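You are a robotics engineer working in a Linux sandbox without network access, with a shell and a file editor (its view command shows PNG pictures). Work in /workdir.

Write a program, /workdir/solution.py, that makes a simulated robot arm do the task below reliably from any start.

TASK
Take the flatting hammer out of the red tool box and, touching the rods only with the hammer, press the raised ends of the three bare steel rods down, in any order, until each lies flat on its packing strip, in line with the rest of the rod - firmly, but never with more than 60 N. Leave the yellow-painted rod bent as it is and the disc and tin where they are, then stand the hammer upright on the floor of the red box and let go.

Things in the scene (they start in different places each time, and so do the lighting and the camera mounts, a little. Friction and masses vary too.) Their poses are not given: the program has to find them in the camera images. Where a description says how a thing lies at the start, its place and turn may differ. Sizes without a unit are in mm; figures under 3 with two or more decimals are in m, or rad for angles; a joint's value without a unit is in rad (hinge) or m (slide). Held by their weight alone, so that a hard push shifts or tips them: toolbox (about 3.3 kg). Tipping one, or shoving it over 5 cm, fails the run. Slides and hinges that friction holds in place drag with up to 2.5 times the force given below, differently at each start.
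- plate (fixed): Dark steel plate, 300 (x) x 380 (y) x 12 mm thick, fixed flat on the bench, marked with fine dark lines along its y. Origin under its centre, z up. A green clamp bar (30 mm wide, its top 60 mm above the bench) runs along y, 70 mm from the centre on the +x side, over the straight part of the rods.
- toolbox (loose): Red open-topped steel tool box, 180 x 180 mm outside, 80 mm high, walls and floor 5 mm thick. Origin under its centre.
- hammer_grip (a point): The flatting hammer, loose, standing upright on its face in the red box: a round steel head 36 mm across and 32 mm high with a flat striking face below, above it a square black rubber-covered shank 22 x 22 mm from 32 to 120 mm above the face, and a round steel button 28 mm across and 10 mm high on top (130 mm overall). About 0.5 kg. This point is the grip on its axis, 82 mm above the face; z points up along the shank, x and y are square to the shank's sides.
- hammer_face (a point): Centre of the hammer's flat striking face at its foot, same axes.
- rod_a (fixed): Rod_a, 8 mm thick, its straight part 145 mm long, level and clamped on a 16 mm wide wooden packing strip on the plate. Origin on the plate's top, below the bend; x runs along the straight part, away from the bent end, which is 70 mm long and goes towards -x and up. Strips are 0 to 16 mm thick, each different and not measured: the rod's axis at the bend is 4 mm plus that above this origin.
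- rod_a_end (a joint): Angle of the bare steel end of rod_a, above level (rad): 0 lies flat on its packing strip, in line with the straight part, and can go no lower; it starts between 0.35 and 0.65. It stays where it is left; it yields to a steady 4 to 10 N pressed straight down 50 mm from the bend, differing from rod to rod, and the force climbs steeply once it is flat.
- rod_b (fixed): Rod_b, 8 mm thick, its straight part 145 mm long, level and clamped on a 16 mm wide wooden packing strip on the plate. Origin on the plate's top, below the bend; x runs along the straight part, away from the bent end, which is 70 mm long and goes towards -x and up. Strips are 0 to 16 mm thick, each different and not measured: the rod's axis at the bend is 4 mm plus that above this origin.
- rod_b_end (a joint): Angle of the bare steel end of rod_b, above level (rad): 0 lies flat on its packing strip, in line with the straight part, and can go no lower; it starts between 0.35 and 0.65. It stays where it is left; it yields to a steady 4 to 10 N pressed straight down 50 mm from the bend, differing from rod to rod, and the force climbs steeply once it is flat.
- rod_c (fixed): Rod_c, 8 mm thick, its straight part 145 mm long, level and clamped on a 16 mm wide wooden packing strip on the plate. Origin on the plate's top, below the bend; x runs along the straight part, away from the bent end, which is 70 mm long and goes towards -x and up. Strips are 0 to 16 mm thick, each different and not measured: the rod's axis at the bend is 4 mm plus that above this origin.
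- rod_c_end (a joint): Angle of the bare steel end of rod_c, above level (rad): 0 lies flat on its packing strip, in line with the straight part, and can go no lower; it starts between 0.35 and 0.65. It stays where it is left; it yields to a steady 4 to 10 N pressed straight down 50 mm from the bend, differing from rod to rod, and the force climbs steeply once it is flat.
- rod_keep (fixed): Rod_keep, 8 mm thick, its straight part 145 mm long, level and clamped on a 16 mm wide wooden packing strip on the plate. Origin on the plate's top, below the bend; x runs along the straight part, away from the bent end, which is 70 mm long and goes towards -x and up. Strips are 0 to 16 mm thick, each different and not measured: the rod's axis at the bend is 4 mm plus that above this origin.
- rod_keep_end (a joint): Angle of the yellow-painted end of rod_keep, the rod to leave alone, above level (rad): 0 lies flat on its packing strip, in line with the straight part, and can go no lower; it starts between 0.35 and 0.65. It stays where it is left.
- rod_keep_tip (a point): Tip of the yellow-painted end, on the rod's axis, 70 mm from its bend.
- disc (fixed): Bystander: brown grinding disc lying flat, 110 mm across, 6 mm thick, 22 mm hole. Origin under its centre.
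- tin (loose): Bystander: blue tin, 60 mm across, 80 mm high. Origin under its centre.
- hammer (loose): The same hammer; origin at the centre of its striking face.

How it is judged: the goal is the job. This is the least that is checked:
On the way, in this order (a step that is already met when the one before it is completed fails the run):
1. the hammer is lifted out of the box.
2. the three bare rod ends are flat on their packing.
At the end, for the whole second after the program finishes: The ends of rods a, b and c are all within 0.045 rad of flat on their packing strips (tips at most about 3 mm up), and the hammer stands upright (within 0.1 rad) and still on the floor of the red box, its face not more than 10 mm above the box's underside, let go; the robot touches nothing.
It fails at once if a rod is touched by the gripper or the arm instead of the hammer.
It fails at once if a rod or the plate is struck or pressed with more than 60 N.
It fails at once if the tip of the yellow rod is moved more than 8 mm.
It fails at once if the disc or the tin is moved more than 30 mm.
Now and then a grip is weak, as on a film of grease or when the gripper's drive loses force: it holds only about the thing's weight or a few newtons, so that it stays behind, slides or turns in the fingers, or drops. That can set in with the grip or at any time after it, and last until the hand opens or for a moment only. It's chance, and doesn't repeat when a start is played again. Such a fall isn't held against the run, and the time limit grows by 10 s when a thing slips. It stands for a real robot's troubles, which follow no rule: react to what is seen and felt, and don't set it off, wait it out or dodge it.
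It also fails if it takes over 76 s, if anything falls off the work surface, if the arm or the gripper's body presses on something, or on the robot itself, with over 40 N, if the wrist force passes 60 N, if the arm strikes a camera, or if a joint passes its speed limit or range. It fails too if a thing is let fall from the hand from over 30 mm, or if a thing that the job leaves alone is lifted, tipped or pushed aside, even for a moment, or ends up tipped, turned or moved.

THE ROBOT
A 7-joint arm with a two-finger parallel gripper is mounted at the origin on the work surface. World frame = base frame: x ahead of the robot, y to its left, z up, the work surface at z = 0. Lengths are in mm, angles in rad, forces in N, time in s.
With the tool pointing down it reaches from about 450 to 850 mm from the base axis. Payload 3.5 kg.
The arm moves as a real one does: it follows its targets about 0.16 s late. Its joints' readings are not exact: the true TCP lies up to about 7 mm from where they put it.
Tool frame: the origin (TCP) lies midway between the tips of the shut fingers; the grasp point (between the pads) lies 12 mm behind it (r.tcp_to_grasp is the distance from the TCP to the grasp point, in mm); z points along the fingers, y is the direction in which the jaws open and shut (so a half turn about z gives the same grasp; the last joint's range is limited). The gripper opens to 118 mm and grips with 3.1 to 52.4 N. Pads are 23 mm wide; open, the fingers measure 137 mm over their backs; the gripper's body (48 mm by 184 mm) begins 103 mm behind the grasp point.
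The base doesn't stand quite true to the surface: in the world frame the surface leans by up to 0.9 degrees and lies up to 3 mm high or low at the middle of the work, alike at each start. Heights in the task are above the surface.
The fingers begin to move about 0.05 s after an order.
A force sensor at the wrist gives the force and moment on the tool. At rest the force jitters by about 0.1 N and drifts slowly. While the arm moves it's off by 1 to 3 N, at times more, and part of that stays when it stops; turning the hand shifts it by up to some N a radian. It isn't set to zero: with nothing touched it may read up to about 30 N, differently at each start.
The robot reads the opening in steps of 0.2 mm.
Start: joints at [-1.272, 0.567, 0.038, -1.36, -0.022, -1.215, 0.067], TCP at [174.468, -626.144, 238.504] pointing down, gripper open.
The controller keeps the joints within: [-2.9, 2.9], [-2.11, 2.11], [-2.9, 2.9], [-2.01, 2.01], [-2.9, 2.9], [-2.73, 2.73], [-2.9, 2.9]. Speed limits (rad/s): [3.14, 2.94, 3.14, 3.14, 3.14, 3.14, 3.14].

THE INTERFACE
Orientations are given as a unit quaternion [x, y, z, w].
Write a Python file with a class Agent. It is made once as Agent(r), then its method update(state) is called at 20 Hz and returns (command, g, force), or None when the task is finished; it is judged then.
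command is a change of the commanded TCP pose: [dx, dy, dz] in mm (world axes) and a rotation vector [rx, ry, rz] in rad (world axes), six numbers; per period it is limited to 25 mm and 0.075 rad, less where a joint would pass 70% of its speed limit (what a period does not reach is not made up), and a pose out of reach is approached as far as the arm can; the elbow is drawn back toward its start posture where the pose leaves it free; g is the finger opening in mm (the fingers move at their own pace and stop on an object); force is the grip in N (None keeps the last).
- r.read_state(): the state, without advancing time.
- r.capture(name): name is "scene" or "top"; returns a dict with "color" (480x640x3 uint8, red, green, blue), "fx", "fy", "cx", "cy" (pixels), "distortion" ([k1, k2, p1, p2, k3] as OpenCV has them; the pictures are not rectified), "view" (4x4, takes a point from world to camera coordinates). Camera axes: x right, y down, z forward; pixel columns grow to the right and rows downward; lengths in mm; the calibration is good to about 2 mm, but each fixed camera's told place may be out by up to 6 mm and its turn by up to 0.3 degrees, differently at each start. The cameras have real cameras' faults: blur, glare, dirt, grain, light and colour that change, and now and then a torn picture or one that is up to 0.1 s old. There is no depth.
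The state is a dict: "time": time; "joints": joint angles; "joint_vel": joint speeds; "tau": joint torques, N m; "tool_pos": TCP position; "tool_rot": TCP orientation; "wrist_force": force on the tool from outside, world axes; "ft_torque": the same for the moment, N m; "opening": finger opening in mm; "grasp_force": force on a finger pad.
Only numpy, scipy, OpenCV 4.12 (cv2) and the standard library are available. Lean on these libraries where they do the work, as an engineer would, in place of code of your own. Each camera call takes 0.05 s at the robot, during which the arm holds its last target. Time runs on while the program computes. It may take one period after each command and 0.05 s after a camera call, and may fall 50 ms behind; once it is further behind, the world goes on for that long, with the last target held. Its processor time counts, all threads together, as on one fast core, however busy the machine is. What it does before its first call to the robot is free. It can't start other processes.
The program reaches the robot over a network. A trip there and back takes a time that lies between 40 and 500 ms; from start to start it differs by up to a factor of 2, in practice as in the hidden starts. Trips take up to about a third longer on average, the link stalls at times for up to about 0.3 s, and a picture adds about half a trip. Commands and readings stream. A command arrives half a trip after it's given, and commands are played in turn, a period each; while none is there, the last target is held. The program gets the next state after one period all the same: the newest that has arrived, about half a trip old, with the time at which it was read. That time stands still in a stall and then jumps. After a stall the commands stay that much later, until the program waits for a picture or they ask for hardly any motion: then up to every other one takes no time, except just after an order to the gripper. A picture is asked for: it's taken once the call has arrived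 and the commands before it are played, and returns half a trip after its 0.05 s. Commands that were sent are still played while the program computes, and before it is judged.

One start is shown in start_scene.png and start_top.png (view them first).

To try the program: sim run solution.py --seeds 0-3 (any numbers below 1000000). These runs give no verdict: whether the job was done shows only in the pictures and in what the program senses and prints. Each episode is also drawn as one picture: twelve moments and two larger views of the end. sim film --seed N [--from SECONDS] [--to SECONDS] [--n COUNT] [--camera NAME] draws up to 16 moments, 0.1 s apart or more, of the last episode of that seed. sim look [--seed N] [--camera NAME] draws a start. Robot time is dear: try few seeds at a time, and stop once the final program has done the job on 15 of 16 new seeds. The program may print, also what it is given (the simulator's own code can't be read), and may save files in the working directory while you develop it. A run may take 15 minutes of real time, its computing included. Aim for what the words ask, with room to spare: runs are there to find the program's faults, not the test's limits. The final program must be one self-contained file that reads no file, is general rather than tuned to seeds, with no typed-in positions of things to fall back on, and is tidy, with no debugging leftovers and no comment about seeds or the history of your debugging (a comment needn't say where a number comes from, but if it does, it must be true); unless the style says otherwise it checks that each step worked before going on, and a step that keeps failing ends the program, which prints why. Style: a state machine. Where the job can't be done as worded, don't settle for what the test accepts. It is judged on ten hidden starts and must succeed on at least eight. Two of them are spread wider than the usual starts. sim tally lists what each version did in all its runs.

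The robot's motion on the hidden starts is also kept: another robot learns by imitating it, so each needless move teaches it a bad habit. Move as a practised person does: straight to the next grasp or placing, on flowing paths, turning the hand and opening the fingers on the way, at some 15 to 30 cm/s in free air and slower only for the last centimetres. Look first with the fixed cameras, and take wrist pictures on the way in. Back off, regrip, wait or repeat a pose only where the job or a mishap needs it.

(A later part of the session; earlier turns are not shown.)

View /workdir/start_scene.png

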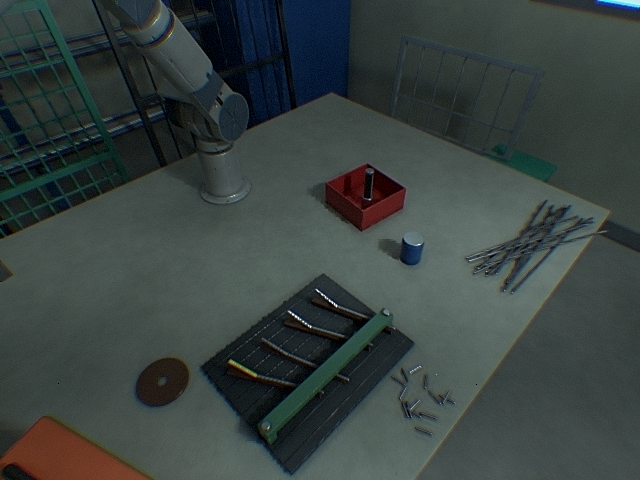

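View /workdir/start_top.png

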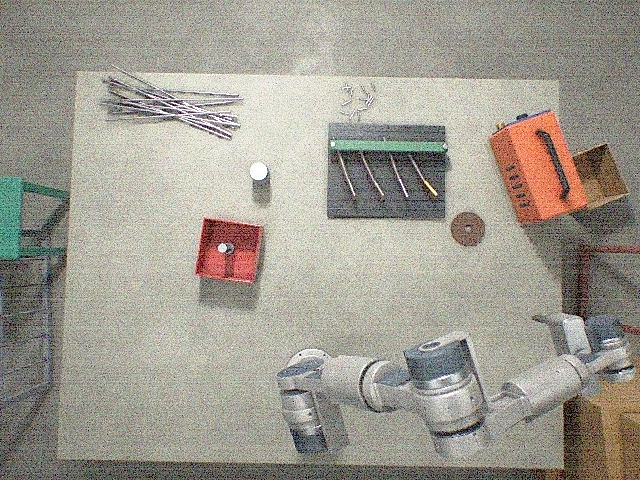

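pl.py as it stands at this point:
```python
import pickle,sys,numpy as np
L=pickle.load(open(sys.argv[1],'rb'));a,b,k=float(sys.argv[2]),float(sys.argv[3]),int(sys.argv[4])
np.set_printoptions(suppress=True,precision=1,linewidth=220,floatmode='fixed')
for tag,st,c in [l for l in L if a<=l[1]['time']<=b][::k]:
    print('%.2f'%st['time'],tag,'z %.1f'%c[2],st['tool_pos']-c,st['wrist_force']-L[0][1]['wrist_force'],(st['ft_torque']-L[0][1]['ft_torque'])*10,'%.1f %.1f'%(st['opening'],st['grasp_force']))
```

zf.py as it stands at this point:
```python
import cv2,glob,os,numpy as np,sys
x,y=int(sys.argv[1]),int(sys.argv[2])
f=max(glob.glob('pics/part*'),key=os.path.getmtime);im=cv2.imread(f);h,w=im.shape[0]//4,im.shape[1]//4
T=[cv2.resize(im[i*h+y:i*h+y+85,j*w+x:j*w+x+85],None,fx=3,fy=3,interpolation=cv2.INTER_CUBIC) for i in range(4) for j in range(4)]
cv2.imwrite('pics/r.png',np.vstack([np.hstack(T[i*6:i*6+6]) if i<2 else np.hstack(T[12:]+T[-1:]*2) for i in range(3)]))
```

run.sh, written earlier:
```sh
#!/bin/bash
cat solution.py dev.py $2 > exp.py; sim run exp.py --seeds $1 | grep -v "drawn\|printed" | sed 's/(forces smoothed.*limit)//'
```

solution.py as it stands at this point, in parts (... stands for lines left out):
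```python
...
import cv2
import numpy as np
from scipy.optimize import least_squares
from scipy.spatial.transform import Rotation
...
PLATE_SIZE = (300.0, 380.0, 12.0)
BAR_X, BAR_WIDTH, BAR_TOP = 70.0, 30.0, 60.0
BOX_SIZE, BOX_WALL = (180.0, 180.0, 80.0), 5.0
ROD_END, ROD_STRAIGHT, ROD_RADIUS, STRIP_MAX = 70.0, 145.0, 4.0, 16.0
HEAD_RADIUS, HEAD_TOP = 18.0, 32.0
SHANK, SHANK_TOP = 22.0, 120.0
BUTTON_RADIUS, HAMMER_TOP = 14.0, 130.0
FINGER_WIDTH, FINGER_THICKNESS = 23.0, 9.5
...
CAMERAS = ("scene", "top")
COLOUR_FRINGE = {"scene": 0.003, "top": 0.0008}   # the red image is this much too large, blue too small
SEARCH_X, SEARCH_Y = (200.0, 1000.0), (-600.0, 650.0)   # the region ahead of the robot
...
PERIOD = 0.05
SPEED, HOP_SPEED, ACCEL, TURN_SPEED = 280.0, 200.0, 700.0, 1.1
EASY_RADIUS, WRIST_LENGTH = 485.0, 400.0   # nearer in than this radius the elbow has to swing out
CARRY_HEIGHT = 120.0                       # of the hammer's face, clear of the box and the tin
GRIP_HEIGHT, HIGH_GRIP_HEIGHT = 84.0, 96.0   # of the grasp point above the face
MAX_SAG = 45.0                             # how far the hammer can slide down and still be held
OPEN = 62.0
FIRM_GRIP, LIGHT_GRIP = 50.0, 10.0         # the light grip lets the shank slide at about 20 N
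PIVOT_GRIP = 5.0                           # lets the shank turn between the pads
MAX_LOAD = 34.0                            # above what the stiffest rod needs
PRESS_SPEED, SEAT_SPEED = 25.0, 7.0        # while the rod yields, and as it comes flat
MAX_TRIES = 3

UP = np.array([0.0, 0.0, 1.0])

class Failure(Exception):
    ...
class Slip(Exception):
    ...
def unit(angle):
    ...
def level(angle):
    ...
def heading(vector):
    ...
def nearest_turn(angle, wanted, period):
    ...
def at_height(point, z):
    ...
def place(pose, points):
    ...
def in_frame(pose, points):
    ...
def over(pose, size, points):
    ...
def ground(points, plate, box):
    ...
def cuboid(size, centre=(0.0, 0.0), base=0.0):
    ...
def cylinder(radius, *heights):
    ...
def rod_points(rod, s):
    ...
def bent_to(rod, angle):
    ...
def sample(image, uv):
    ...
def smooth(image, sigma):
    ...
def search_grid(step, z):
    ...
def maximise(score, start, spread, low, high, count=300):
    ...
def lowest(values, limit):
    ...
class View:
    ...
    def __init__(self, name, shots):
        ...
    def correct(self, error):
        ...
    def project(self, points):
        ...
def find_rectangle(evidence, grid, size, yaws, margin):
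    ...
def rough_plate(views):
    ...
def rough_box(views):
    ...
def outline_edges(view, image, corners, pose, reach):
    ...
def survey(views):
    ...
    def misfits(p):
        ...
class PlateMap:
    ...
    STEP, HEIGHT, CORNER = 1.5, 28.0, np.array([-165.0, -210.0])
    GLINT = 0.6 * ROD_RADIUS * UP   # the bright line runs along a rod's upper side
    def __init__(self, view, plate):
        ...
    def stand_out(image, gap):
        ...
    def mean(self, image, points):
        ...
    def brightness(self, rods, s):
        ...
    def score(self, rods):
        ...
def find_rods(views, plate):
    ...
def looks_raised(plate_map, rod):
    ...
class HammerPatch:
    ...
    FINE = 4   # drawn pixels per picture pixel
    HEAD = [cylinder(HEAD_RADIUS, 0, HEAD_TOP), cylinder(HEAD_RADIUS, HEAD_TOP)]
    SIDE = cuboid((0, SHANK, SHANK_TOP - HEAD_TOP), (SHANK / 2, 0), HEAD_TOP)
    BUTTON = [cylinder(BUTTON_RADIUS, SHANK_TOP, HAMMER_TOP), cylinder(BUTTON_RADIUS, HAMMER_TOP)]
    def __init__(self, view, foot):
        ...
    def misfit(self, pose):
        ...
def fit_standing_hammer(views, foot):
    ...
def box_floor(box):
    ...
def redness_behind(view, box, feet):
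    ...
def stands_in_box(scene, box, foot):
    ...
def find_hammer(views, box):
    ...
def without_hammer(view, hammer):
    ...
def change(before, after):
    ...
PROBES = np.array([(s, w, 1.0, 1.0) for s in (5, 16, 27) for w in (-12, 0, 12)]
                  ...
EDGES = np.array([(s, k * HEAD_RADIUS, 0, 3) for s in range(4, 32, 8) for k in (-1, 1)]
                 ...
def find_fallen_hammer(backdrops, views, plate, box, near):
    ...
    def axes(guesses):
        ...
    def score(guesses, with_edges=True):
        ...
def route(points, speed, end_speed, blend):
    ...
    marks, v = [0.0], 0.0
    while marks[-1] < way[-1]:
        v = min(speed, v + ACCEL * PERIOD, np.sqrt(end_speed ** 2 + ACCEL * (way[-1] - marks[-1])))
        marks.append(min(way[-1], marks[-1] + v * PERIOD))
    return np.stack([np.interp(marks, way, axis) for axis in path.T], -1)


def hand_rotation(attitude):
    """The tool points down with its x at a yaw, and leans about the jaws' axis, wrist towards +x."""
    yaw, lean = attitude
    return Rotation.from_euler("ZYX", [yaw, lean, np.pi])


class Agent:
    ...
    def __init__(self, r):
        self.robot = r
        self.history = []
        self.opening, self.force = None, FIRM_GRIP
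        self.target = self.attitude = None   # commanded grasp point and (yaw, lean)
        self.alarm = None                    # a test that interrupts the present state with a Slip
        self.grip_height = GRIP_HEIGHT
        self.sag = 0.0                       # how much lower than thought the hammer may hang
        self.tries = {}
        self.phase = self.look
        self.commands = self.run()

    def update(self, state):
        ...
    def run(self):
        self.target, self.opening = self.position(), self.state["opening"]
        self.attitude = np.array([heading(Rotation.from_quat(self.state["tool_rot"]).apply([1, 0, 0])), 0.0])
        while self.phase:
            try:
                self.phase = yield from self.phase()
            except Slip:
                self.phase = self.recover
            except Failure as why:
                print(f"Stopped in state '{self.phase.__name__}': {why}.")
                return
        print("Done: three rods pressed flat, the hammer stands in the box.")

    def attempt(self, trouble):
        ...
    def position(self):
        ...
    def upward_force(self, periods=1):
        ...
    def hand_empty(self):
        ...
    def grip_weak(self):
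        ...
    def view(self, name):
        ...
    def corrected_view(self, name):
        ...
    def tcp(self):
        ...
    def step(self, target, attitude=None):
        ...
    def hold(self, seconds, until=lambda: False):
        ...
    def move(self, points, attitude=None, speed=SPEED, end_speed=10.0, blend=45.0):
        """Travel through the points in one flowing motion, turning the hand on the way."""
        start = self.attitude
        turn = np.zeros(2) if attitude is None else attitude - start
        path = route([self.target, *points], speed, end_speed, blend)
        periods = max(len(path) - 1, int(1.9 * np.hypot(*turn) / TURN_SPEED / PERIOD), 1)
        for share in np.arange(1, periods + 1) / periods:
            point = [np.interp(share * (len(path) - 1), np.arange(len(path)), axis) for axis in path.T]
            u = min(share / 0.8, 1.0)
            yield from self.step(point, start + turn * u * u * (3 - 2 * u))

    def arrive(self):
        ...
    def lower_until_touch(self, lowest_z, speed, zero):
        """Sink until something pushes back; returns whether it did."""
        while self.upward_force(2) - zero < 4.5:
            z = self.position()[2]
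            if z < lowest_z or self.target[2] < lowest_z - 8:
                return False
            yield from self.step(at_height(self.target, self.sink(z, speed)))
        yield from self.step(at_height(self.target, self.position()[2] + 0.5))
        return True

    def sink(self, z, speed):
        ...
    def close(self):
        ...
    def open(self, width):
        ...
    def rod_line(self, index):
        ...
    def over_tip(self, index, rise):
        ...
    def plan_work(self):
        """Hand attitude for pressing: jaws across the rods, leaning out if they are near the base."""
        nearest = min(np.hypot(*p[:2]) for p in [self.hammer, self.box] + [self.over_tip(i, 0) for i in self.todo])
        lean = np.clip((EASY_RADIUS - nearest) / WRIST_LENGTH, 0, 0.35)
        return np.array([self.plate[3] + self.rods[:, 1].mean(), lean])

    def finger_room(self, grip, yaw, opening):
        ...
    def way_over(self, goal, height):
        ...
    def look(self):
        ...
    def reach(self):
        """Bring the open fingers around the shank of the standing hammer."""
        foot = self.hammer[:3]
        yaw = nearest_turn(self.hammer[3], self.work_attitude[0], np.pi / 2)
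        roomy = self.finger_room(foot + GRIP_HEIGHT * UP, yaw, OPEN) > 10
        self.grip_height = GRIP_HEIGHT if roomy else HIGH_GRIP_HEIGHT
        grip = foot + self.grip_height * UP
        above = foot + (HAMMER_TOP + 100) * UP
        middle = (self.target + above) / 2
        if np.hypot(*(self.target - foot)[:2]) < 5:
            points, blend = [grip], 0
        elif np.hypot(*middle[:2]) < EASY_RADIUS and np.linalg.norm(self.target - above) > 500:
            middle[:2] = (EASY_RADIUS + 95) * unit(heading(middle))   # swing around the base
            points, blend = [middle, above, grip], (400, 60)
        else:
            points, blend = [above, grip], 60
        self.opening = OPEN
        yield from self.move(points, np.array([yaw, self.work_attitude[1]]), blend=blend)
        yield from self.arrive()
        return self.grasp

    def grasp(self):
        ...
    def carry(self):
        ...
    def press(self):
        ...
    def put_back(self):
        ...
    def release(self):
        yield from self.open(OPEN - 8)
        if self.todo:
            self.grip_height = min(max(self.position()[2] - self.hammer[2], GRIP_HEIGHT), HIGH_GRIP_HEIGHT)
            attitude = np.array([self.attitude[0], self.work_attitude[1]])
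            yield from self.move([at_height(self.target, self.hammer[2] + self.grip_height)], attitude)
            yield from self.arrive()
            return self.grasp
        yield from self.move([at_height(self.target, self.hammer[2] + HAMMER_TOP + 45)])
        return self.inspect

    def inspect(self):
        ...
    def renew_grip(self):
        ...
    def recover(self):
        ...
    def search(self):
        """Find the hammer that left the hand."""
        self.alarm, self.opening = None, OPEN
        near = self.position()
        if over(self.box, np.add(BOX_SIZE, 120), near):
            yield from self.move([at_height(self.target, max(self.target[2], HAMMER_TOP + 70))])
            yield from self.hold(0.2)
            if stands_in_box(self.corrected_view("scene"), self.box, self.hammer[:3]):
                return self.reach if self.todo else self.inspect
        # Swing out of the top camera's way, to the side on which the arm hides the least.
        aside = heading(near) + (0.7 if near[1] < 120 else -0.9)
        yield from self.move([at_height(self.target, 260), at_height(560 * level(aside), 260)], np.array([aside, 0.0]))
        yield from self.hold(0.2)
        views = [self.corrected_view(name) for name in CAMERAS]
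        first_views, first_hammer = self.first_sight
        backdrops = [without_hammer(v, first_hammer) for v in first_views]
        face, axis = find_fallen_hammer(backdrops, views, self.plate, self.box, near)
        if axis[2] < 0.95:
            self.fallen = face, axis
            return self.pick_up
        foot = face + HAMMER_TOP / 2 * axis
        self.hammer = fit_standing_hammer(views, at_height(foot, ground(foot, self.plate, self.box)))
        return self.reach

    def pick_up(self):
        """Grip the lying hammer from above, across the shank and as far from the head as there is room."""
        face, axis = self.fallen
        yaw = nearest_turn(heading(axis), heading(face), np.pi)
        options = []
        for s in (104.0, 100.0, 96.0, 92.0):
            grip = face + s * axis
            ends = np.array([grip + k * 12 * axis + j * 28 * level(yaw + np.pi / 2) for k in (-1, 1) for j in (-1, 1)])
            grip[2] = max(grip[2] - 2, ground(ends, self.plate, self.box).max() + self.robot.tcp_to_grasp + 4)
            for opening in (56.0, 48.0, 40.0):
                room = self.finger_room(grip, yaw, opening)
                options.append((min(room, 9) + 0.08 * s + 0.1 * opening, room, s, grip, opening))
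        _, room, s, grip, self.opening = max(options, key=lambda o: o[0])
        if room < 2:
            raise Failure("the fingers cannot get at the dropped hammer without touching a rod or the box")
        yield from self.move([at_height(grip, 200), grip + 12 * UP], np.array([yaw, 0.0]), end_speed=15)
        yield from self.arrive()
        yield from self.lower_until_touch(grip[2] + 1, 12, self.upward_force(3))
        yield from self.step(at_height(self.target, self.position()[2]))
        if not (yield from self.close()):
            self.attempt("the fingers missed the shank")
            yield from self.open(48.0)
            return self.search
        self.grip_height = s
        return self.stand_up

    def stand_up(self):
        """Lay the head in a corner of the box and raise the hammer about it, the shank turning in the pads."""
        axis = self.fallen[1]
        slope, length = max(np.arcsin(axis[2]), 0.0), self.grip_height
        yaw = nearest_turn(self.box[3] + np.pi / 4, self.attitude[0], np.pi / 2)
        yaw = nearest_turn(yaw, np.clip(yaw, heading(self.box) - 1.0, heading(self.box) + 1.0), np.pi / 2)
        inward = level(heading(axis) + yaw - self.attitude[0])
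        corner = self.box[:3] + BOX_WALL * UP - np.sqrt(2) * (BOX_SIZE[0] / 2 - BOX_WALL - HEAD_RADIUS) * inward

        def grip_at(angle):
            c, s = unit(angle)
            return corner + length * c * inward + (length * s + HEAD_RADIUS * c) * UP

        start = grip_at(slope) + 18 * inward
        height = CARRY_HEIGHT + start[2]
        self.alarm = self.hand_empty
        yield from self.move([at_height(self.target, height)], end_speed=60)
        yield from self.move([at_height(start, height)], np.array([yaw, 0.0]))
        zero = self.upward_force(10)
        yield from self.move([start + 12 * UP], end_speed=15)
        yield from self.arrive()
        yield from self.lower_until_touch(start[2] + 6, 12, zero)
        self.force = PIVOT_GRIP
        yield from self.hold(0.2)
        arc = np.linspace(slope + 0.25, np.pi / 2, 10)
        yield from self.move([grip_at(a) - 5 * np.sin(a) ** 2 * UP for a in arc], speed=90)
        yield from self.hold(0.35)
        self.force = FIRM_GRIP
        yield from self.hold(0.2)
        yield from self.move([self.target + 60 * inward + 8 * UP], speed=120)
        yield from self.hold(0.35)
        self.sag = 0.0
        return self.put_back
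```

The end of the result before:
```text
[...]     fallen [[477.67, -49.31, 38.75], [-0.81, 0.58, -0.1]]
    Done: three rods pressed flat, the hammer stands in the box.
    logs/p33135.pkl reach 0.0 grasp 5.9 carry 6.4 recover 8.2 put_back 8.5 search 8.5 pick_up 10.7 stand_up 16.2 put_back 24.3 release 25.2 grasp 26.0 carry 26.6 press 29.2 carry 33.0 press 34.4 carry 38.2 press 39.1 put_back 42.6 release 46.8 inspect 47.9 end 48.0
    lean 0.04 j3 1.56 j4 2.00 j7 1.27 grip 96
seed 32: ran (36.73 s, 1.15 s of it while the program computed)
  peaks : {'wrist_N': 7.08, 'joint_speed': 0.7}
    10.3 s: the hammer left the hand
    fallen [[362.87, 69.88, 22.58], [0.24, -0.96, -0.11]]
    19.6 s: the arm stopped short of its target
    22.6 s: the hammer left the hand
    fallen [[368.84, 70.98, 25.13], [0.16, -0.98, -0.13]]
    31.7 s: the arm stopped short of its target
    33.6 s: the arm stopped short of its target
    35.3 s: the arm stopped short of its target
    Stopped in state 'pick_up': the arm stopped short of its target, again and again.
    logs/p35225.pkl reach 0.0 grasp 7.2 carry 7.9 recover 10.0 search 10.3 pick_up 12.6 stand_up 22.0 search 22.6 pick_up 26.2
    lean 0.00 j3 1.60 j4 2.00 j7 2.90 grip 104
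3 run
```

```bash
cd /workdir; python3 pl.py logs/p34486.pkl 44.1 46.6 2 | cut -c1-110; python3 pl.py logs/p34486.pkl 22.6 24.8 3 | cut -c1-110; rm logs/*; ./run.sh 100-111 | cut -c1-200
```

```text
44.12 grasp z 86.4 [ 0.2 -0.1  3.8] [ 0.4 -0.5  0.3] [1.3 2.9 2.1] 54.0 0.0
44.23 grasp z 86.4 [-0.0 -0.3  2.3] [ 0.4 -0.0  0.6] [1.3 2.9 2.2] 54.0 0.0
44.31 grasp z 86.4 [-0.1 -0.3  1.7] [ 0.5 -0.5  0.4] [1.1 2.8 2.1] 47.7 0.0
44.42 grasp z 86.4 [-0.7  0.6  1.3] [ 0.1 -0.2 -0.1] [1.6 3.1 2.1] 25.1 0.0
44.52 grasp z 86.4 [-0.6  0.9  1.1] [0.5 0.8 1.3] [3.2 3.4 2.2] 21.9 49.2
44.62 carry z 91.6 [-0.6  1.1 -4.2] [0.7 1.3 0.3] [4.5 2.7 2.0] 21.9 19.0
44.72 recover z 91.6 [-0.7  1.2 -4.3] [0.7 1.1 0.1] [3.9 2.4 2.0] 21.9 13.1
44.83 recover z 91.6 [-0.5  1.0 -4.3] [-0.0  1.2  0.2] [5.1 3.5 2.1] 21.9 13.0
44.92 recover z 91.6 [-0.7  0.3 -4.3] [0.1 1.2 0.3] [5.1 3.0 2.0] 21.9 13.0
45.02 put_back z 87.6 [-1.3 -1.0 -0.1] [ 0.3  0.6 -0.6] [3.9 3.2 2.1] 21.9 13.0
45.12 put_back z 83.6 [-1.5 -1.6  4.8] [ 0.2 -0.6 -5.5] [1.3 2.8 2.2] 21.9 10.0
45.23 put_back z 79.6 [-1.4 -1.6  9.0] [ 0.5 -0.3 -5.6] [1.2 2.9 2.2] 21.9 10.0
45.32 put_back z 75.6 [-1.1 -1.4 13.0] [-0.3 -0.2 -5.6] [0.8 4.3 2.2] 21.9 10.0
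45.42 put_back z 71.6 [ 1.5  0.3 16.5] [ 1.8  0.2 -5.5] [2.4 1.9 2.1] 21.9 10.0
45.52 release z 87.9 [ 3.0  1.6 -1.4] [-3.0  0.2 21.8] [2.5 8.9 2.1] 21.9 10.0
45.62 release z 87.9 [ 3.6  2.0 -4.0] [-1.1  1.7 21.0] [4.8 7.2 2.1] 21.9 10.0
45.73 release z 87.9 [ 2.6  1.1 -4.3] [-0.3  0.0 -0.6] [1.7 3.1 2.2] 31.2 0.0
45.82 release z 84.3 [ 0.7 -0.6  0.7] [ 0.3 -0.4  0.1] [1.3 2.9 2.1] 48.8 0.0
45.91 grasp z 84.3 [ 0.1 -1.1  2.0] [ 0.4 -0.2 -0.6] [1.5 3.1 2.1] 53.3 0.0
46.02 grasp z 84.3 [ 0.1 -1.1  2.3] [ 0.3 -0.1 -0.4] [1.5 2.9 2.2] 52.2 0.0
46.12 grasp z 84.3 [-0.2 -0.6  2.2] [ 0.1 -0.1 -0.3] [1.5 2.9 2.2] 34.4 0.0
46.23 grasp z 84.3 [-0.4 -0.4  2.2] [-0.2  0.1  0.2] [1.4 3.2 2.2] 21.5 50.0
46.32 carry z 86.1 [-0.4 -0.4  0.4] [-0.2  0.2  0.0] [1.6 3.2 2.3] 21.5 50.0
46.42 carry z 94.8 [-0.4 -0.4 -8.3] [-0.0  0.2 -0.1] [1.6 3.2 2.2] 21.5 50.0
46.52 carry z 110.6 [ -0.2  -0.3 -24.1] [-0.6 -0.2  1.1] [-0.1  5.3  2.1] 21.5 50.0
22.63 stand_up z 68.3 [-17.5  -9.8 -28.0] [-4.8 -0.5 -2.8] [ 0.3 13.3  3.5] 22.6 5.0
22.78 stand_up z 76.7 [-19.8 -11.5 -23.4] [-3.2 -0.2 -2.9] [ 0.8 11.5  3.4] 23.6 4.9
22.94 stand_up z 83.2 [-22.6 -13.5 -18.1] [-4.8 -2.6 -1.5] [-2.5 13.2  3.1] 23.9 4.8
23.08 stand_up z 87.6 [-26.1 -16.6 -13.5] [-6.1 -4.1  1.1] [-7.1 16.5  2.6] 24.1 4.7
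23.23 stand_up z 90.1 [-26.0 -16.7  -4.5] [-2.6 -3.8  1.5] [-4.8 11.4  2.4] 23.7 4.6
23.38 stand_up z 90.8 [-27.0 -17.4   1.5] [-5.3 -5.2  5.6] [-7.6 16.3  2.5] 23.4 4.9
23.53 stand_up z 89.9 [-26.3 -17.2   6.2] [-3.3 -4.6  9.0] [-5.9 13.4  2.6] 23.0 5.0
23.68 stand_up z 89.4 [-18.2 -12.4   9.2] [-1.8 -2.0  9.7] [-2.6  9.8  2.7] 23.0 5.1
23.83 stand_up z 89.4 [-5.8 -4.7  9.7] [-0.6 -0.9 10.4] [1.5 6.4 2.6] 22.8 5.3
23.98 stand_up z 89.4 [2.6 0.7 8.5] [ 0.4  1.5 11.7] [4.7 4.5 2.6] 22.8 5.4
24.04 stand_up z 89.4 [3.8 1.4 8.3] [ 0.4  1.4 11.0] [4.8 4.7 2.5] 22.8 5.5
24.29 stand_up z 89.6 [5.8 3.7 7.5] [-1.0  3.6 18.1] [10.2  8.2  1.9] 20.9 47.3
24.43 stand_up z 91.6 [19.0 11.5  5.3] [ 0.3  3.8 27.9] [11.3  8.1  1.8] 20.8 47.5
24.59 stand_up z 93.9 [34.5 21.0  3.1] [ 0.4  3.2 15.0] [8.2 6.4 2.1] 20.6 47.3
24.74 search z 100.0 [30.8 17.2 -4.6] [ 0.0 -0.7 -0.6] [1.8 3.4 2.2] 4.1 0.0
seed 100: ran (28.97 s, 0.39 s of it while the program computed)
  peaks : {'wrist_N': 29.25, 'joint_speed': 0.17}
    Done: three rods pressed flat, the hammer stands in the box.
    logs/p34525.pkl reach 0.0 grasp 6.5 carry 7.1 press 9.3 carry 12.3 press 13.4 carry 16.3 press 17.7 put_back 21.4 release 25.7 inspect 26.9 end 27.0
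    lean 0.00 j3 0.39 j4 1.77 j7 0.78 grip 84
seed 101: ran (33.52 s, 0.41 s of it while the program computed)
  peaks : {'wrist_N': 30.71, 'joint_speed': 0.18}
    Done: three rods pressed flat, the hammer stands in the box.
    logs/p32021.pkl reach 0.0 grasp 6.8 carry 7.4 press 9.8 carry 14.6 press 15.7 carry 19.8 press 21.4 put_back 25.5 release 30.2 inspect 31.4 end 31.5
    lean 0.00 j3 0.42 j4 1.83 j7 0.56 grip 84
seed 102: ran (29.17 s, 0.41 s of it while the program computed)
  peaks : {'wrist_N': 31.55, 'joint_speed': 0.17}
    Done: three rods pressed flat, the hammer stands in the box.
    logs/p36779.pkl reach 0.0 grasp 6.8 carry 7.3 press 9.7 carry 13.3 press 14.4 carry 18.1 press 19.1 put_back 22.3 release 26.1 inspect 27.2 end 27.3
    lean 0.00 j3 0.48 j4 1.92 j7 1.14 grip 84
seed 103: ran (26.47 s, 0.41 s of it while the program computed)
  peaks : {'wrist_N': 33.73, 'joint_speed': 0.24}
    Done: three rods pressed flat, the hammer stands in the box.
    logs/p34362.pkl reach 0.0 grasp 5.8 carry 6.5 press 8.6 carry 11.6 press 12.7 carry 15.6 press 16.6 put_back 19.7 release 23.2 inspect 24.4 end 24.6
    lean 0.07 j3 0.36 j4 2.00 j7 0.92 grip 84
seed 104: ran (28.54 s, 0.4 s of it while the program computed)
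  peaks : {'wrist_N': 28.23, 'joint_speed': 0.19}
    Done: three rods pressed flat, the hammer stands in the box.
    logs/p35697.pkl reach 0.0 grasp 6.5 carry 7.0 press 9.2 carry 12.5 press 13.9 carry 17.1 press 18.1 put_back 21.5 release 25.4 inspect 26.6 end 26.7
    lean 0.00 j3 0.37 j4 1.95 j7 0.51 grip 84
seed 105: ran (28.05 s, 0.42 s of it while the program computed)
  peaks : {'wrist_N': 30.47, 'joint_speed': 0.19}
    Done: three rods pressed flat, the hammer stands in the box.
    logs/p33646.pkl reach 0.0 grasp 6.4 carry 7.0 press 9.1 carry 12.8 press 13.9 carry 17.0 press 18.0 put_back 20.8 release 24.7 inspect 26.0 end 26.1
    lean 0.00 j3 0.42 j4 1.89 j7 0.65 grip 84
seed 106: ran (30.81 s, 0.37 s of it while the program computed)
  peaks : {'wrist_N': 28.87, 'joint_speed': 0.19}
    Done: three rods pressed flat, the hammer stands in the box.
    logs/p35966.pkl reach 0.0 grasp 6.8 carry 7.5 press 10.1 carry 14.1 press 15.0 carry 18.4 press 19.5 put_back 23.4 release 27.6 inspect 28.8 end 28.9
    lean 0.00 j3 0.33 j4 1.78 j7 0.67 grip 84
seed 107: ran (28.75 s, 0.43 s of it while the program computed)
  peaks : {'wrist_N': 29.45, 'joint_speed': 0.19}
    Done: three rods pressed flat, the hammer stands in the box.
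    logs/p36333.pkl reach 0.0 grasp 6.4 carry 7.1 press 9.2 carry 12.8 press 13.8 carry 17.2 press 18.2 put_back 21.4 release 25.4 inspect 26.6 end 26.7
    lean 0.00 j3 0.44 j4 1.88 j7 1.26 grip 84
seed 108: ran (28.12 s, 0.39 s of it while the program computed)
  peaks : {'wrist_N': 31.21, 'joint_speed': 0.2}
    Done: three rods pressed flat, the hammer stands in the box.
    logs/p32509.pkl reach 0.0 grasp 6.3 carry 6.8 press 9.2 carry 12.3 press 13.3 carry 16.4 press 17.4 put_back 21.1 release 25.0 inspect 26.1 end 26.2
    lean 0.03 j3 0.40 j4 1.95 j7 0.67 grip 84
seed 109: ran (28.34 s, 0.42 s of it while the program computed)
  peaks : {'wrist_N': 28.8, 'joint_speed': 0.21}
    Done: three rods pressed flat, the hammer stands in the box.
    logs/p33713.pkl reach 0.0 grasp 6.4 carry 7.0 press 8.9 carry 12.3 press 13.3 carry 16.8 press 18.3 put_back 21.3 release 25.1 inspect 26.3 end 26.4
    lean 0.00 j3 0.34 j4 1.98 j7 0.58 grip 84
seed 110: ran (30.27 s, 0.43 s of it while the program computed)
  peaks : {'wrist_N': 33.48, 'joint_speed': 0.33}
    Done: three rods pressed flat, the hammer stands in the box.
    logs/p36178.pkl reach 0.0 grasp 7.1 carry 7.6 press 10.0 carry 13.2 press 14.3 carry 18.1 press 19.5 put_back 22.5 release 26.9 inspect 28.0 end 28.1
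    lean 0.00 j3 0.26 j4 1.82 j7 1.33 grip 84
seed 111: ran (28.2 s, 0.39 s of it while the program computed)
  peaks : {'wrist_N': 29.48, 'joint_speed': 0.18}
    Done: three rods pressed flat, the hammer stands in the box.
    logs/p33257.pkl reach 0.0 grasp 6.0 carry 6.5 press 9.0 carry 12.1 press 13.2 carry 16.6 press 17.7 put_back 20.9 release 25.2 inspect 26.3 end 26.4
    lean 0.00 j3 0.41 j4 1.78 j7 0.65 grip 84
12 run
```

```bash
cd /workdir; python3 - <<'E'
s=open('solution.py').read()
def rep(a,b,n=1):
    global s
    assert s.count(a)>=1,a
    s=s.replace(a,b)
a=s.index('def hand_rotation');b=s.index('class Agent')
s=s[:a]+'''def make_attitude(yaw, lean=0.0, roll=0.0):
    """The tool points down with its x at a yaw; lean and roll bring the wrist towards +x and +y of that."""
    return np.array([yaw, lean, roll])


def hand_rotation(attitude):
    yaw, lean, roll = attitude
    return Rotation.from_euler("ZYX", [yaw, lean, np.pi - roll])


def outward_tilt(radius):
    """How far to tilt the wrist away from the base to work at a radius without swinging the elbow."""
    return np.clip((EASY_RADIUS - radius) / WRIST_LENGTH, 0, 0.35)


'''+s[b:]
rep("and (yaw, lean)","and attitude of the hand")
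rep('np.array([heading(Rotation.from_quat(self.state["tool_rot"]).apply([1, 0, 0])), 0.0])','make_attitude(heading(Rotation.from_quat(self.state["tool_rot"]).apply([1, 0, 0])))')
rep("np.zeros(2) if attitude","np.zeros(3) if attitude");rep("np.hypot(*turn)","np.linalg.norm(turn)")
rep('''        lean = np.clip((EASY_RADIUS - nearest) / WRIST_LENGTH, 0, 0.35)
        return np.array([self.plate[3] + self.rods[:, 1].mean(), lean])''','''        return make_attitude(self.plate[3] + self.rods[:, 1].mean(), outward_tilt(nearest))''')
rep("np.array([yaw, self.work_attitude[1]])","make_attitude(yaw, self.work_attitude[1])")
rep("np.array([self.attitude[0], self.work_attitude[1]])","make_attitude(self.attitude[0], self.work_attitude[1])")
rep("np.array([aside, 0.0])","make_attitude(aside)")
a=s.index('    def pick_up');b=s.index('        inward = level')
s=s[:a]+'''    def pick_up(self):
        """Grip the lying hammer from above, across the shank near its top."""
        face, axis = self.fallen
        top = face + SHANK_TOP * axis
        yaw = nearest_turn(heading(axis), heading(top), np.pi)
        options = []
        for length in (104.0, 100.0, 96.0, 92.0):
            for opening in (56.0, 48.0, 40.0):
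                grip = face + length * axis
                fingers = grip + np.outer([-0.5, 0.5], opening * level(yaw + np.pi / 2))
                on_ground = ground(fingers, self.plate, self.box).max() + self.robot.tcp_to_grasp
                grip[2] = max(grip[2] - 12, on_ground - 3)
                room = self.finger_room(grip, yaw, opening)
                options.append((min(room, 9) + 0.08 * length + 0.1 * opening, room, length, opening, grip))
        _, room, self.grip_height, self.opening, grip = max(options, key=lambda o: o[0])
        if room < 2:
            raise Failure("the fingers cannot get at the dropped hammer without touching a rod or the box")
        attitude = make_attitude(yaw, *(outward_tilt(np.hypot(*grip[:2])) * unit(heading(grip) - yaw)))
        yield from self.move([at_height(grip, 200), grip + 20 * UP], attitude, end_speed=15)
        yield from self.arrive()
        if (yield from self.lower_until_touch(grip[2], 12, self.upward_force(3))):
            yield from self.step(self.target + 1.5 * UP)
            yield from self.hold(0.2)
        if not (yield from self.close()):
            self.attempt("the fingers missed the shank")
            yield from self.open(48.0)
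            return self.search
        return self.stand_up

    def stand_up(self):
        """Lay the head in a corner of the box and raise the hammer about it, the shank turning in the pads."""
        untilt = hand_rotation(make_attitude(self.attitude[0])) * hand_rotation(self.attitude).inv()
        axis = untilt.apply(self.fallen[1])
        slope, length = max(np.arcsin(axis[2]), 0.0), self.grip_height
        wanted = np.clip(self.attitude[0], heading(self.box) - 0.8, heading(self.box) + 0.8)
        yaw = nearest_turn(self.box[3] + np.pi / 4, wanted, np.pi / 2)
'''+s[b:]
rep("np.array([yaw, 0.0])","make_attitude(yaw)")
rep('''        inward = level(heading(axis) + yaw - self.attitude[0])
''','''        inward = level(yaw) * np.sign(axis @ level(self.attitude[0]))
''')
rep('''        """Sink until something pushes back; returns whether it did."""
        while self.upward_force(2) - zero < 4.5:
            z = self.position()[2]
            if z < lowest_z or self.target[2] < lowest_z - 8:
                return False
            yield from self.step(at_height(self.target, self.sink(z, speed)))
''','''        """Sink until something pushes back, at most to a height; returns whether it did."""
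        began = self.state["time"]
        while self.upward_force(2) - zero < 4.5:
            z = self.position()[2]
            if z < lowest_z + 2.5 or self.state["time"] - began > 8:
                return False
            yield from self.step(at_height(self.target, max(self.sink(z, speed), lowest_z)))
''')
rep("PIVOT_GRIP = 5.0","PIVOT_GRIP = 4.5")
rep("lower_until_touch(start[2] + 6, 12","lower_until_touch(start[2] + 2, 12")
open('solution.py','w').write(s)
E
cat > f_weak.py <<'E'


_B=Agent
class Agent(_B):
    """mode 0: weak in press, pad shows it; 1: weak in press, hidden; 2: stays behind, hidden; 3: blip in air; 4: weak in air"""
    t0=None; over=False; on=False
    def sense(s,st):
        if s.on and s.mode in(1,2) and st['opening']>15 or getattr(s,'t1',-9)>st['time']-.4 and s.mode in(1,2) and s.opening<1 and st['opening']>15: st=dict(st,grasp_force=50.)
        return st
    def fault(s,st,out):
        if not hasattr(s,'plate'): return out
        rng=np.random.default_rng(int(s.plate[0])); s.mode=MODE
        if s.t0 is None:
            if s.mode<2 and s.last=='press' and s.n['press']==rng.integers(1,4): s.t0=st['time']+rng.uniform(.5,1.8)
            if s.mode==2 and s.last=='carry': s.t0=st['time']-.01
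            if s.mode>2 and s.last=='carry': s.t0=st['time']+rng.uniform(.6,1.7)
            if s.t0: print('fault at %.1f'%s.t0)
        s.on=bool(s.t0) and st['time']>s.t0 and not s.over
        if s.on:
            s.t1=st['time']
            if out[1]>24: s.over=True; return out
            if s.mode==2: return (out[0],22.8,out[2]) if st['tool_pos'][2]<105 else out
            if s.mode==3: s.over=True; return out[0],22.3,out[2]
            return out[0],out[1],3.1
        return out
E
for m in "0 100" "1 101" "1 103" "2 104" "3 105" "4 107"; do set -- $m; (cat f_weak.py; echo "MODE=$1") > ff.py; echo MODE $1; ./run.sh $2 ff.py; done
```

```text
MODE 0
seed 100: ran (35.62 s, 0.41 s of it while the program computed)
  peaks : {'wrist_N': 59.8, 'joint_speed': 0.17}
    fault at 19.0
    26.2 s: the hammer slid while pressing
    27.4 s: the grip gave way
    Done: three rods pressed flat, the hammer stands in the box.
    logs/p34525.pkl reach 0.0 grasp 6.5 carry 7.1 press 9.3 carry 12.3 press 13.4 carry 16.2 press 17.7 renew_grip 26.2 put_back 27.0 recover 27.1 put_back 27.4 release 32.3 inspect 33.6 end 33.7
    lean 0.00 j3 0.39 j4 1.77 j7 0.78 grip 36
1 run
MODE 1
seed 101: ran (43.72 s, 0.4 s of it while the program computed)
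  peaks : {'wrist_N': 35.14, 'joint_speed': 0.18}
    fault at 11.3
    18.9 s: the hammer slid while pressing
    19.8 s: the grip gave way
    Done: three rods pressed flat, the hammer stands in the box.
    logs/p32021.pkl reach 0.0 grasp 6.8 carry 7.4 press 9.8 renew_grip 18.9 carry 19.5 recover 19.5 put_back 19.8 release 23.8 grasp 24.7 carry 25.2 press 27.6 carry 31.3 press 32.8 put_back 36.5 release 40.5 inspect 41.7 end 41.8
    lean 0.00 j3 0.42 j4 1.83 j7 0.56 grip 84
1 run
MODE 1
seed 103: ran (31.39 s, 0.4 s of it while the program computed)
  peaks : {'wrist_N': 43.44, 'joint_speed': 0.24}
    fault at 14.4
    20.3 s: the hammer slid while pressing
    Stopped in state 'release': the fingers do not open.
    logs/p34362.pkl reach 0.0 grasp 5.8 carry 6.5 press 8.6 carry 11.7 press 12.7 renew_grip 20.3 carry 20.8 press 21.9 put_back 24.6 release 28.0
    lean 0.07 j3 0.36 j4 2.00 j7 0.94 grip 43
1 run
MODE 2
seed 104: ran (31.58 s, 0.4 s of it while the program computed)
  peaks : {'wrist_N': 27.77, 'joint_speed': 0.19}
    fault at 7.0
    7.8 s: the hammer left the hand
    Done: three rods pressed flat, the hammer stands in the box.
    logs/p35697.pkl reach 0.0 grasp 6.5 carry 7.0 search 7.8 reach 7.9 grasp 10.2 carry 10.7 press 12.9 carry 16.0 press 17.4 carry 20.8 press 21.8 put_back 25.0 release 28.5 inspect 29.6 end 29.7
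    lean 0.00 j3 0.37 j4 1.95 j7 0.51 grip 84
1 run
MODE 3
seed 105: ran (29.0 s, 0.43 s of it while the program computed)
  peaks : {'wrist_N': 32.61, 'joint_speed': 0.19}
    fault at 7.6
    Done: three rods pressed flat, the hammer stands in the box.
    logs/p33646.pkl reach 0.0 grasp 6.4 carry 7.0 press 9.1 carry 13.2 press 14.3 carry 17.4 press 18.4 put_back 21.4 release 25.6 inspect 26.9 end 27.0
    lean 0.00 j3 0.42 j4 1.89 j7 0.65 grip 84
1 run
MODE 4
seed 107: ran (36.63 s, 0.42 s of it while the program computed)
  peaks : {'wrist_N': 32.26, 'joint_speed': 0.19}
    fault at 8.3
    9.0 s: the grip gave way
    Done: three rods pressed flat, the hammer stands in the box.
    logs/p36333.pkl reach 0.0 grasp 6.4 carry 7.1 recover 8.7 put_back 9.0 release 13.3 grasp 13.9 carry 14.5 press 16.7 carry 20.4 press 21.4 carry 24.7 press 25.7 put_back 28.8 release 33.0 inspect 34.4 end 34.4
    lean 0.00 j3 0.44 j4 1.88 j7 1.26 grip 84
1 run
```

```bash
cd /workdir; python3 pl.py logs/p34525.pkl 19 25 12 | cut -c1-110; python3 pl.py logs/p34525.pkl 25 27.6 2 | cut -c1-110; echo; python3 pl.py logs/p32021.pkl 18.7 20 1 | cut -c1-110;echo;  python3 pl.py logs/p34362.pkl 27.6 30 3 | cut -c1-110; sim film --seed 103 --from 26 --to 30 --n 16 --camera scene; python3 zf.py 145 45
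```

View /workdir/pics/r.png

```text
19.03 press z 121.3 [ 2.6  1.0 11.2] [-0.1  0.2 -3.6] [0.4 0.5 0.3] 21.3 50.0
19.63 press z 107.5 [ 1.1 -0.3 11.2] [0.6 0.6 3.7] [0.6 0.2 0.4] 22.1 3.1
20.25 press z 98.8 [-0.1 -0.5  5.8] [ 1.0 -0.6  3.6] [-2.0 -0.9  0.4] 21.9 3.1
20.84 press z 94.6 [-0.8 -1.0  3.9] [-0.3 -1.0  6.1] [-1.8  2.5  0.4] 21.9 3.1
21.43 press z 90.4 [-0.3 -0.7  4.1] [-0.6 -0.3  6.6] [-1.9  1.8  0.4] 21.9 3.1
22.05 press z 86.2 [-0.3 -0.7  3.9] [-0.4 -0.9  7.0] [-2.4  2.0  0.4] 21.9 3.1
22.64 press z 81.1 [-0.4 -0.7  4.9] [-0.7 -1.5  7.2] [-2.9  2.4  0.4] 21.9 3.1
23.24 press z 75.1 [-0.6 -0.8  5.2] [-1.3 -0.8  6.7] [-2.8  3.2  0.4] 22.1 3.1
23.82 press z 69.1 [-0.4 -0.8  5.5] [-0.3 -0.3  6.8] [-1.1  1.8  0.4] 22.1 3.1
24.43 press z 63.1 [-0.2 -0.8  5.5] [ 0.1 -0.3  6.8] [-0.2  0.9  0.3] 22.1 3.1
25.00 press z 57.6 [-0.1 -0.8  5.3] [0.4 0.3 7.1] [-0.0  0.6  0.3] 22.1 3.1
25.08 press z 56.6 [-0.1 -0.8  5.4] [0.3 0.3 7.0] [0.0 0.6 0.3] 22.1 3.1
25.18 press z 55.6 [-0.1 -0.8  5.4] [-0.1  0.1  7.1] [-0.0  0.5  0.3] 22.1 3.1
25.29 press z 54.6 [-0.1 -0.8  5.3] [0.5 0.2 6.8] [-0.1  0.5  0.3] 22.1 3.1
25.40 press z 53.6 [-0.1 -0.8  5.3] [0.3 0.2 7.0] [-0.0  0.4  0.4] 22.1 3.1
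25.49 press z 52.6 [-0.1 -0.8  5.3] [0.3 0.2 7.2] [-0.0  0.4  0.3] 22.1 3.1
25.58 press z 51.6 [-0.1 -0.8  5.4] [0.5 0.4 7.3] [-0.1  0.5  0.4] 22.1 3.1
25.70 press z 51.0 [-0.1 -0.8  5.0] [ 0.2  1.2 11.1] [2.6 1.3 0.3] 22.1 5.1
25.78 press z 50.7 [ 0.0 -0.9  5.0] [-0.5  1.4 14.8] [4.2 3.1 0.4] 22.1 7.3
25.89 press z 50.2 [ 0.1 -0.9  5.0] [-1.7  2.0 21.0] [5.9 5.9 0.5] 22.1 9.8
25.99 press z 49.8 [ 0.2 -1.0  5.0] [-2.9  2.4 26.5] [7.4 9.0 0.7] 22.1 12.6
26.02 press z 49.8 [ 0.2 -1.0  5.0] [-3.2  2.8 27.8] [7.5 9.5 0.8] 22.1 13.3
26.19 renew_grip z 55.4 [ 0.2 -1.0 -1.1] [-4.7  2.6 32.9] [ 8.7 12.8  0.9] 22.1 15.5
26.28 renew_grip z 55.4 [ 0.2 -1.1 -1.2] [-5.3  2.7 35.0] [ 9.2 14.1  0.9] 22.1 16.6
26.39 renew_grip z 55.4 [ 0.2 -1.1 -1.2] [-5.5  2.5 35.6] [ 9.2 14.3  0.9] 22.1 17.0
26.50 renew_grip z 55.4 [ 0.2 -1.1 -1.2] [-5.3  2.8 35.4] [ 9.2 14.3  0.9] 22.1 17.0
26.60 renew_grip z 55.4 [ 0.3 -1.4 -1.2] [ 1.2 -0.2 28.1] [-0.3 -0.6  0.3] 24.1 12.9
26.69 renew_grip z 55.4 [ 0.3 -1.4 -1.4] [ 1.7 -2.1 14.7] [-4.3 -2.4  0.3] 29.9 5.6
26.80 renew_grip z 55.4 [ 0.2 -1.4 -1.4] [ 0.5 -1.4 13.6] [-3.3 -0.4  0.4] 30.9 5.0
26.89 renew_grip z 55.4 [ 0.5 -1.6 -1.1] [ 4.5 -5.5 29.8] [-9.1 -6.5  0.2] 21.9 24.9
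26.99 renew_grip z 55.4 [ 0.2 -1.4 -1.2] [-2.3 -0.1 30.7] [1.5 7.6 0.5] 21.5 72.9
27.09 recover z 57.2 [ 0.4 -1.4 -2.9] [-0.3  1.2 31.3] [4.8 2.4 0.3] 21.9 21.6
27.15 recover z 57.2 [ 0.3 -1.4 -2.9] [-0.1  1.1 30.9] [4.4 2.2 0.4] 22.1 19.0
27.29 recover z 57.2 [ 0.4 -1.4 -2.8] [-0.1  1.0 26.0] [3.7 1.9 0.3] 22.1 15.0
27.39 put_back z 58.9 [ 0.4 -1.3 -4.4] [-0.1  1.7 19.8] [4.7 1.3 0.4] 22.1 14.3
27.49 put_back z 67.7 [  0.4  -1.3 -13.1] [-0.0  1.6 20.0] [4.8 1.4 0.3] 21.9 15.8
27.57 put_back z 83.4 [  0.4  -1.3 -28.9] [-0.0  1.7 20.0] [4.7 1.3 0.4] 21.9 16.1

18.72 press z 54.0 [ 0.9 -0.3  5.0] [-5.2  0.7 23.5] [  3.2  11.2 -10.3] 22.1 11.3
18.77 press z 53.8 [ 0.9 -0.3  5.0] [-5.9  0.5 26.8] [  3.1  13.0 -10.2] 22.1 12.9
18.82 press z 59.6 [ 0.9 -0.3 -1.0] [-6.7  0.4 30.0] [  3.3  14.7 -10.3] 22.1 14.4
18.88 renew_grip z 59.6 [ 0.9 -0.3 -1.2] [-7.3  0.5 32.2] [  3.2  15.9 -10.2] 22.1 16.0
18.92 renew_grip z 59.6 [ 0.9 -0.3 -1.2] [-7.5  0.5 33.7] [  3.2  16.7 -10.2] 22.1 16.4
18.97 renew_grip z 59.6 [ 0.9 -0.3 -1.3] [-7.7  0.5 34.1] [  3.3  17.3 -10.1] 22.1 16.5
19.02 renew_grip z 59.6 [ 0.9 -0.3 -1.3] [-7.9  0.3 34.4] [  3.2  17.8 -10.2] 22.1 17.0
19.07 renew_grip z 59.6 [ 0.9 -0.3 -1.3] [-8.0  0.5 34.7] [  3.3  18.0 -10.1] 22.1 17.0
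19.11 renew_grip z 59.6 [ 0.9 -0.3 -1.3] [-8.0  0.3 34.6] [  3.3  18.0 -10.2] 22.1 17.0
19.17 renew_grip z 59.6 [ 1.0 -0.3 -1.3] [-6.9  0.8 34.1] [  4.2  14.3 -11.1] 21.7 65.3
19.23 renew_grip z 59.6 [ 1.2 -0.6 -1.2] [-2.2 -2.6 28.9] [ -3.6   5.2 -10.7] 22.4 15.5
19.27 renew_grip z 59.6 [ 1.1 -1.1 -1.3] [-1.4 -5.0 18.6] [-10.1   2.8 -10.6] 26.9 8.1
19.32 renew_grip z 59.6 [ 1.2 -1.3 -1.3] [-0.4 -3.2 17.1] [ -8.0   0.8 -10.9] 29.7 8.5
19.37 renew_grip z 59.6 [ 1.2 -1.4 -1.3] [-0.7 -2.4 16.8] [ -6.1   1.3 -10.9] 30.5 8.4
19.42 renew_grip z 59.6 [ 1.2 -1.4 -1.3] [-0.9 -2.3 16.8] [ -5.5   1.6 -11.0] 30.9 8.3
19.47 carry z 61.3 [ 1.2 -1.3 -3.1] [-1.3 -1.6 17.3] [ -3.4   2.6 -10.8] 30.7 8.3
19.52 recover z 61.3 [ 1.1 -0.7 -3.1] [-6.2  8.1 29.5] [ 20.8  13.8 -10.2] 24.7 15.6
19.57 recover z 61.3 [ 1.4 -0.8 -2.9] [ 1.9 -2.1 25.7] [ -5.2  -5.3 -11.0] 21.7 64.8
19.62 recover z 61.3 [ 1.5 -0.9 -2.9] [ 2.5 -2.1 24.3] [ -4.4  -6.5 -10.9] 21.7 64.7
19.64 recover z 61.3 [ 1.5 -0.8 -2.9] [ 2.3 -2.0 23.3] [ -4.8  -6.6 -10.9] 21.7 64.6
19.72 recover z 61.3 [ 1.5 -0.8 -2.7] [ 2.3 -2.5 15.3] [ -5.8  -6.3 -10.9] 21.7 63.7
19.76 recover z 61.3 [ 1.5 -0.8 -2.6] [ 2.2 -2.5 14.2] [ -6.0  -5.7 -10.9] 21.7 63.6
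19.81 put_back z 63.1 [ 1.5 -0.8 -4.3] [ 2.2 -2.6 13.7] [ -6.2  -5.5 -10.9] 21.7 63.5
19.85 put_back z 66.6 [ 1.5 -0.8 -7.8] [ 2.3 -2.6 13.6] [ -6.2  -5.4 -10.9] 21.7 63.5
19.92 put_back z 71.8 [  1.5  -0.8 -13.1] [ 2.0 -2.5 13.5] [ -6.1  -5.4 -10.9] 21.7 63.5
19.97 put_back z 78.8 [  1.5  -0.8 -20.1] [ 2.4 -2.5 13.7] [ -6.1  -5.3 -10.9] 21.7 63.5

27.60 put_back z 37.6 [ 0.1 -0.1  5.1] [-0.7  0.7 -6.7] [ 0.3 -5.5  0.1] 21.9 11.2
27.75 put_back z 34.9 [ 0.5 -0.0  6.5] [-0.2 -0.0 -5.8] [ 0.2 -5.8  0.1] 21.9 11.2
27.89 put_back z 32.2 [ 0.3 -0.1  6.7] [ 0.1  0.0 -5.9] [ 0.3 -5.6  0.2] 21.9 11.2
28.05 release z 38.3 [ 1.1  0.4 -1.3] [-0.4  4.5 32.8] [ 7.1 -0.2 -0.8] 21.9 16.8
28.20 release z 38.3 [ 1.1  0.4 -1.5] [-0.3  3.7 29.5] [ 5.7 -1.9  0.1] 22.4 14.8
28.35 release z 38.3 [ 1.1  0.4 -1.5] [-0.2  3.8 29.3] [ 5.8 -1.9  0.0] 22.4 14.6
28.50 release z 38.3 [ 1.1  0.4 -1.5] [-0.3  4.0 29.2] [ 5.9 -1.9  0.0] 22.4 14.6
28.65 release z 38.3 [ 1.1  0.4 -1.5] [-0.4  3.9 29.1] [ 5.9 -2.0  0.0] 22.4 14.6
28.80 release z 38.3 [ 1.1  0.4 -1.5] [-0.5  3.8 29.1] [ 5.8 -1.9  0.1] 22.4 14.6
28.95 release z 38.3 [ 1.1  0.4 -1.5] [-0.4  3.8 29.1] [ 5.8 -2.0 -0.0] 22.4 14.6
29.10 release z 38.3 [ 1.1  0.4 -1.5] [-0.4  3.8 29.0] [ 5.8 -2.0  0.0] 22.4 14.6
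29.24 release z 38.3 [ 1.1  0.4 -1.5] [-0.4  3.6 29.2] [ 5.8 -2.0  0.0] 22.4 14.6
29.40 release z 38.3 [ 1.1  0.4 -1.5] [-0.3  3.6 29.1] [ 5.8 -2.0  0.0] 22.4 14.6
29.54 release z 38.3 [ 1.1  0.4 -1.5] [-0.5  3.7 29.2] [ 5.8 -2.0  0.1] 22.4 14.6
29.70 release z 38.3 [ 1.1  0.4 -1.5] [-0.4  3.8 29.0] [ 5.8 -2.0  0.1] 22.4 14.6
29.85 release z 38.3 [ 1.1  0.4 -1.5] [-0.4  3.7 29.1] [ 5.9 -1.9  0.1] 22.4 14.5
30.00 release z 38.3 [ 1.1  0.4 -1.5] [-0.4  3.9 29.1] [ 5.8 -1.9  0.0] 22.4 14.6
picture: /workdir/pics/part_3_103.png
```

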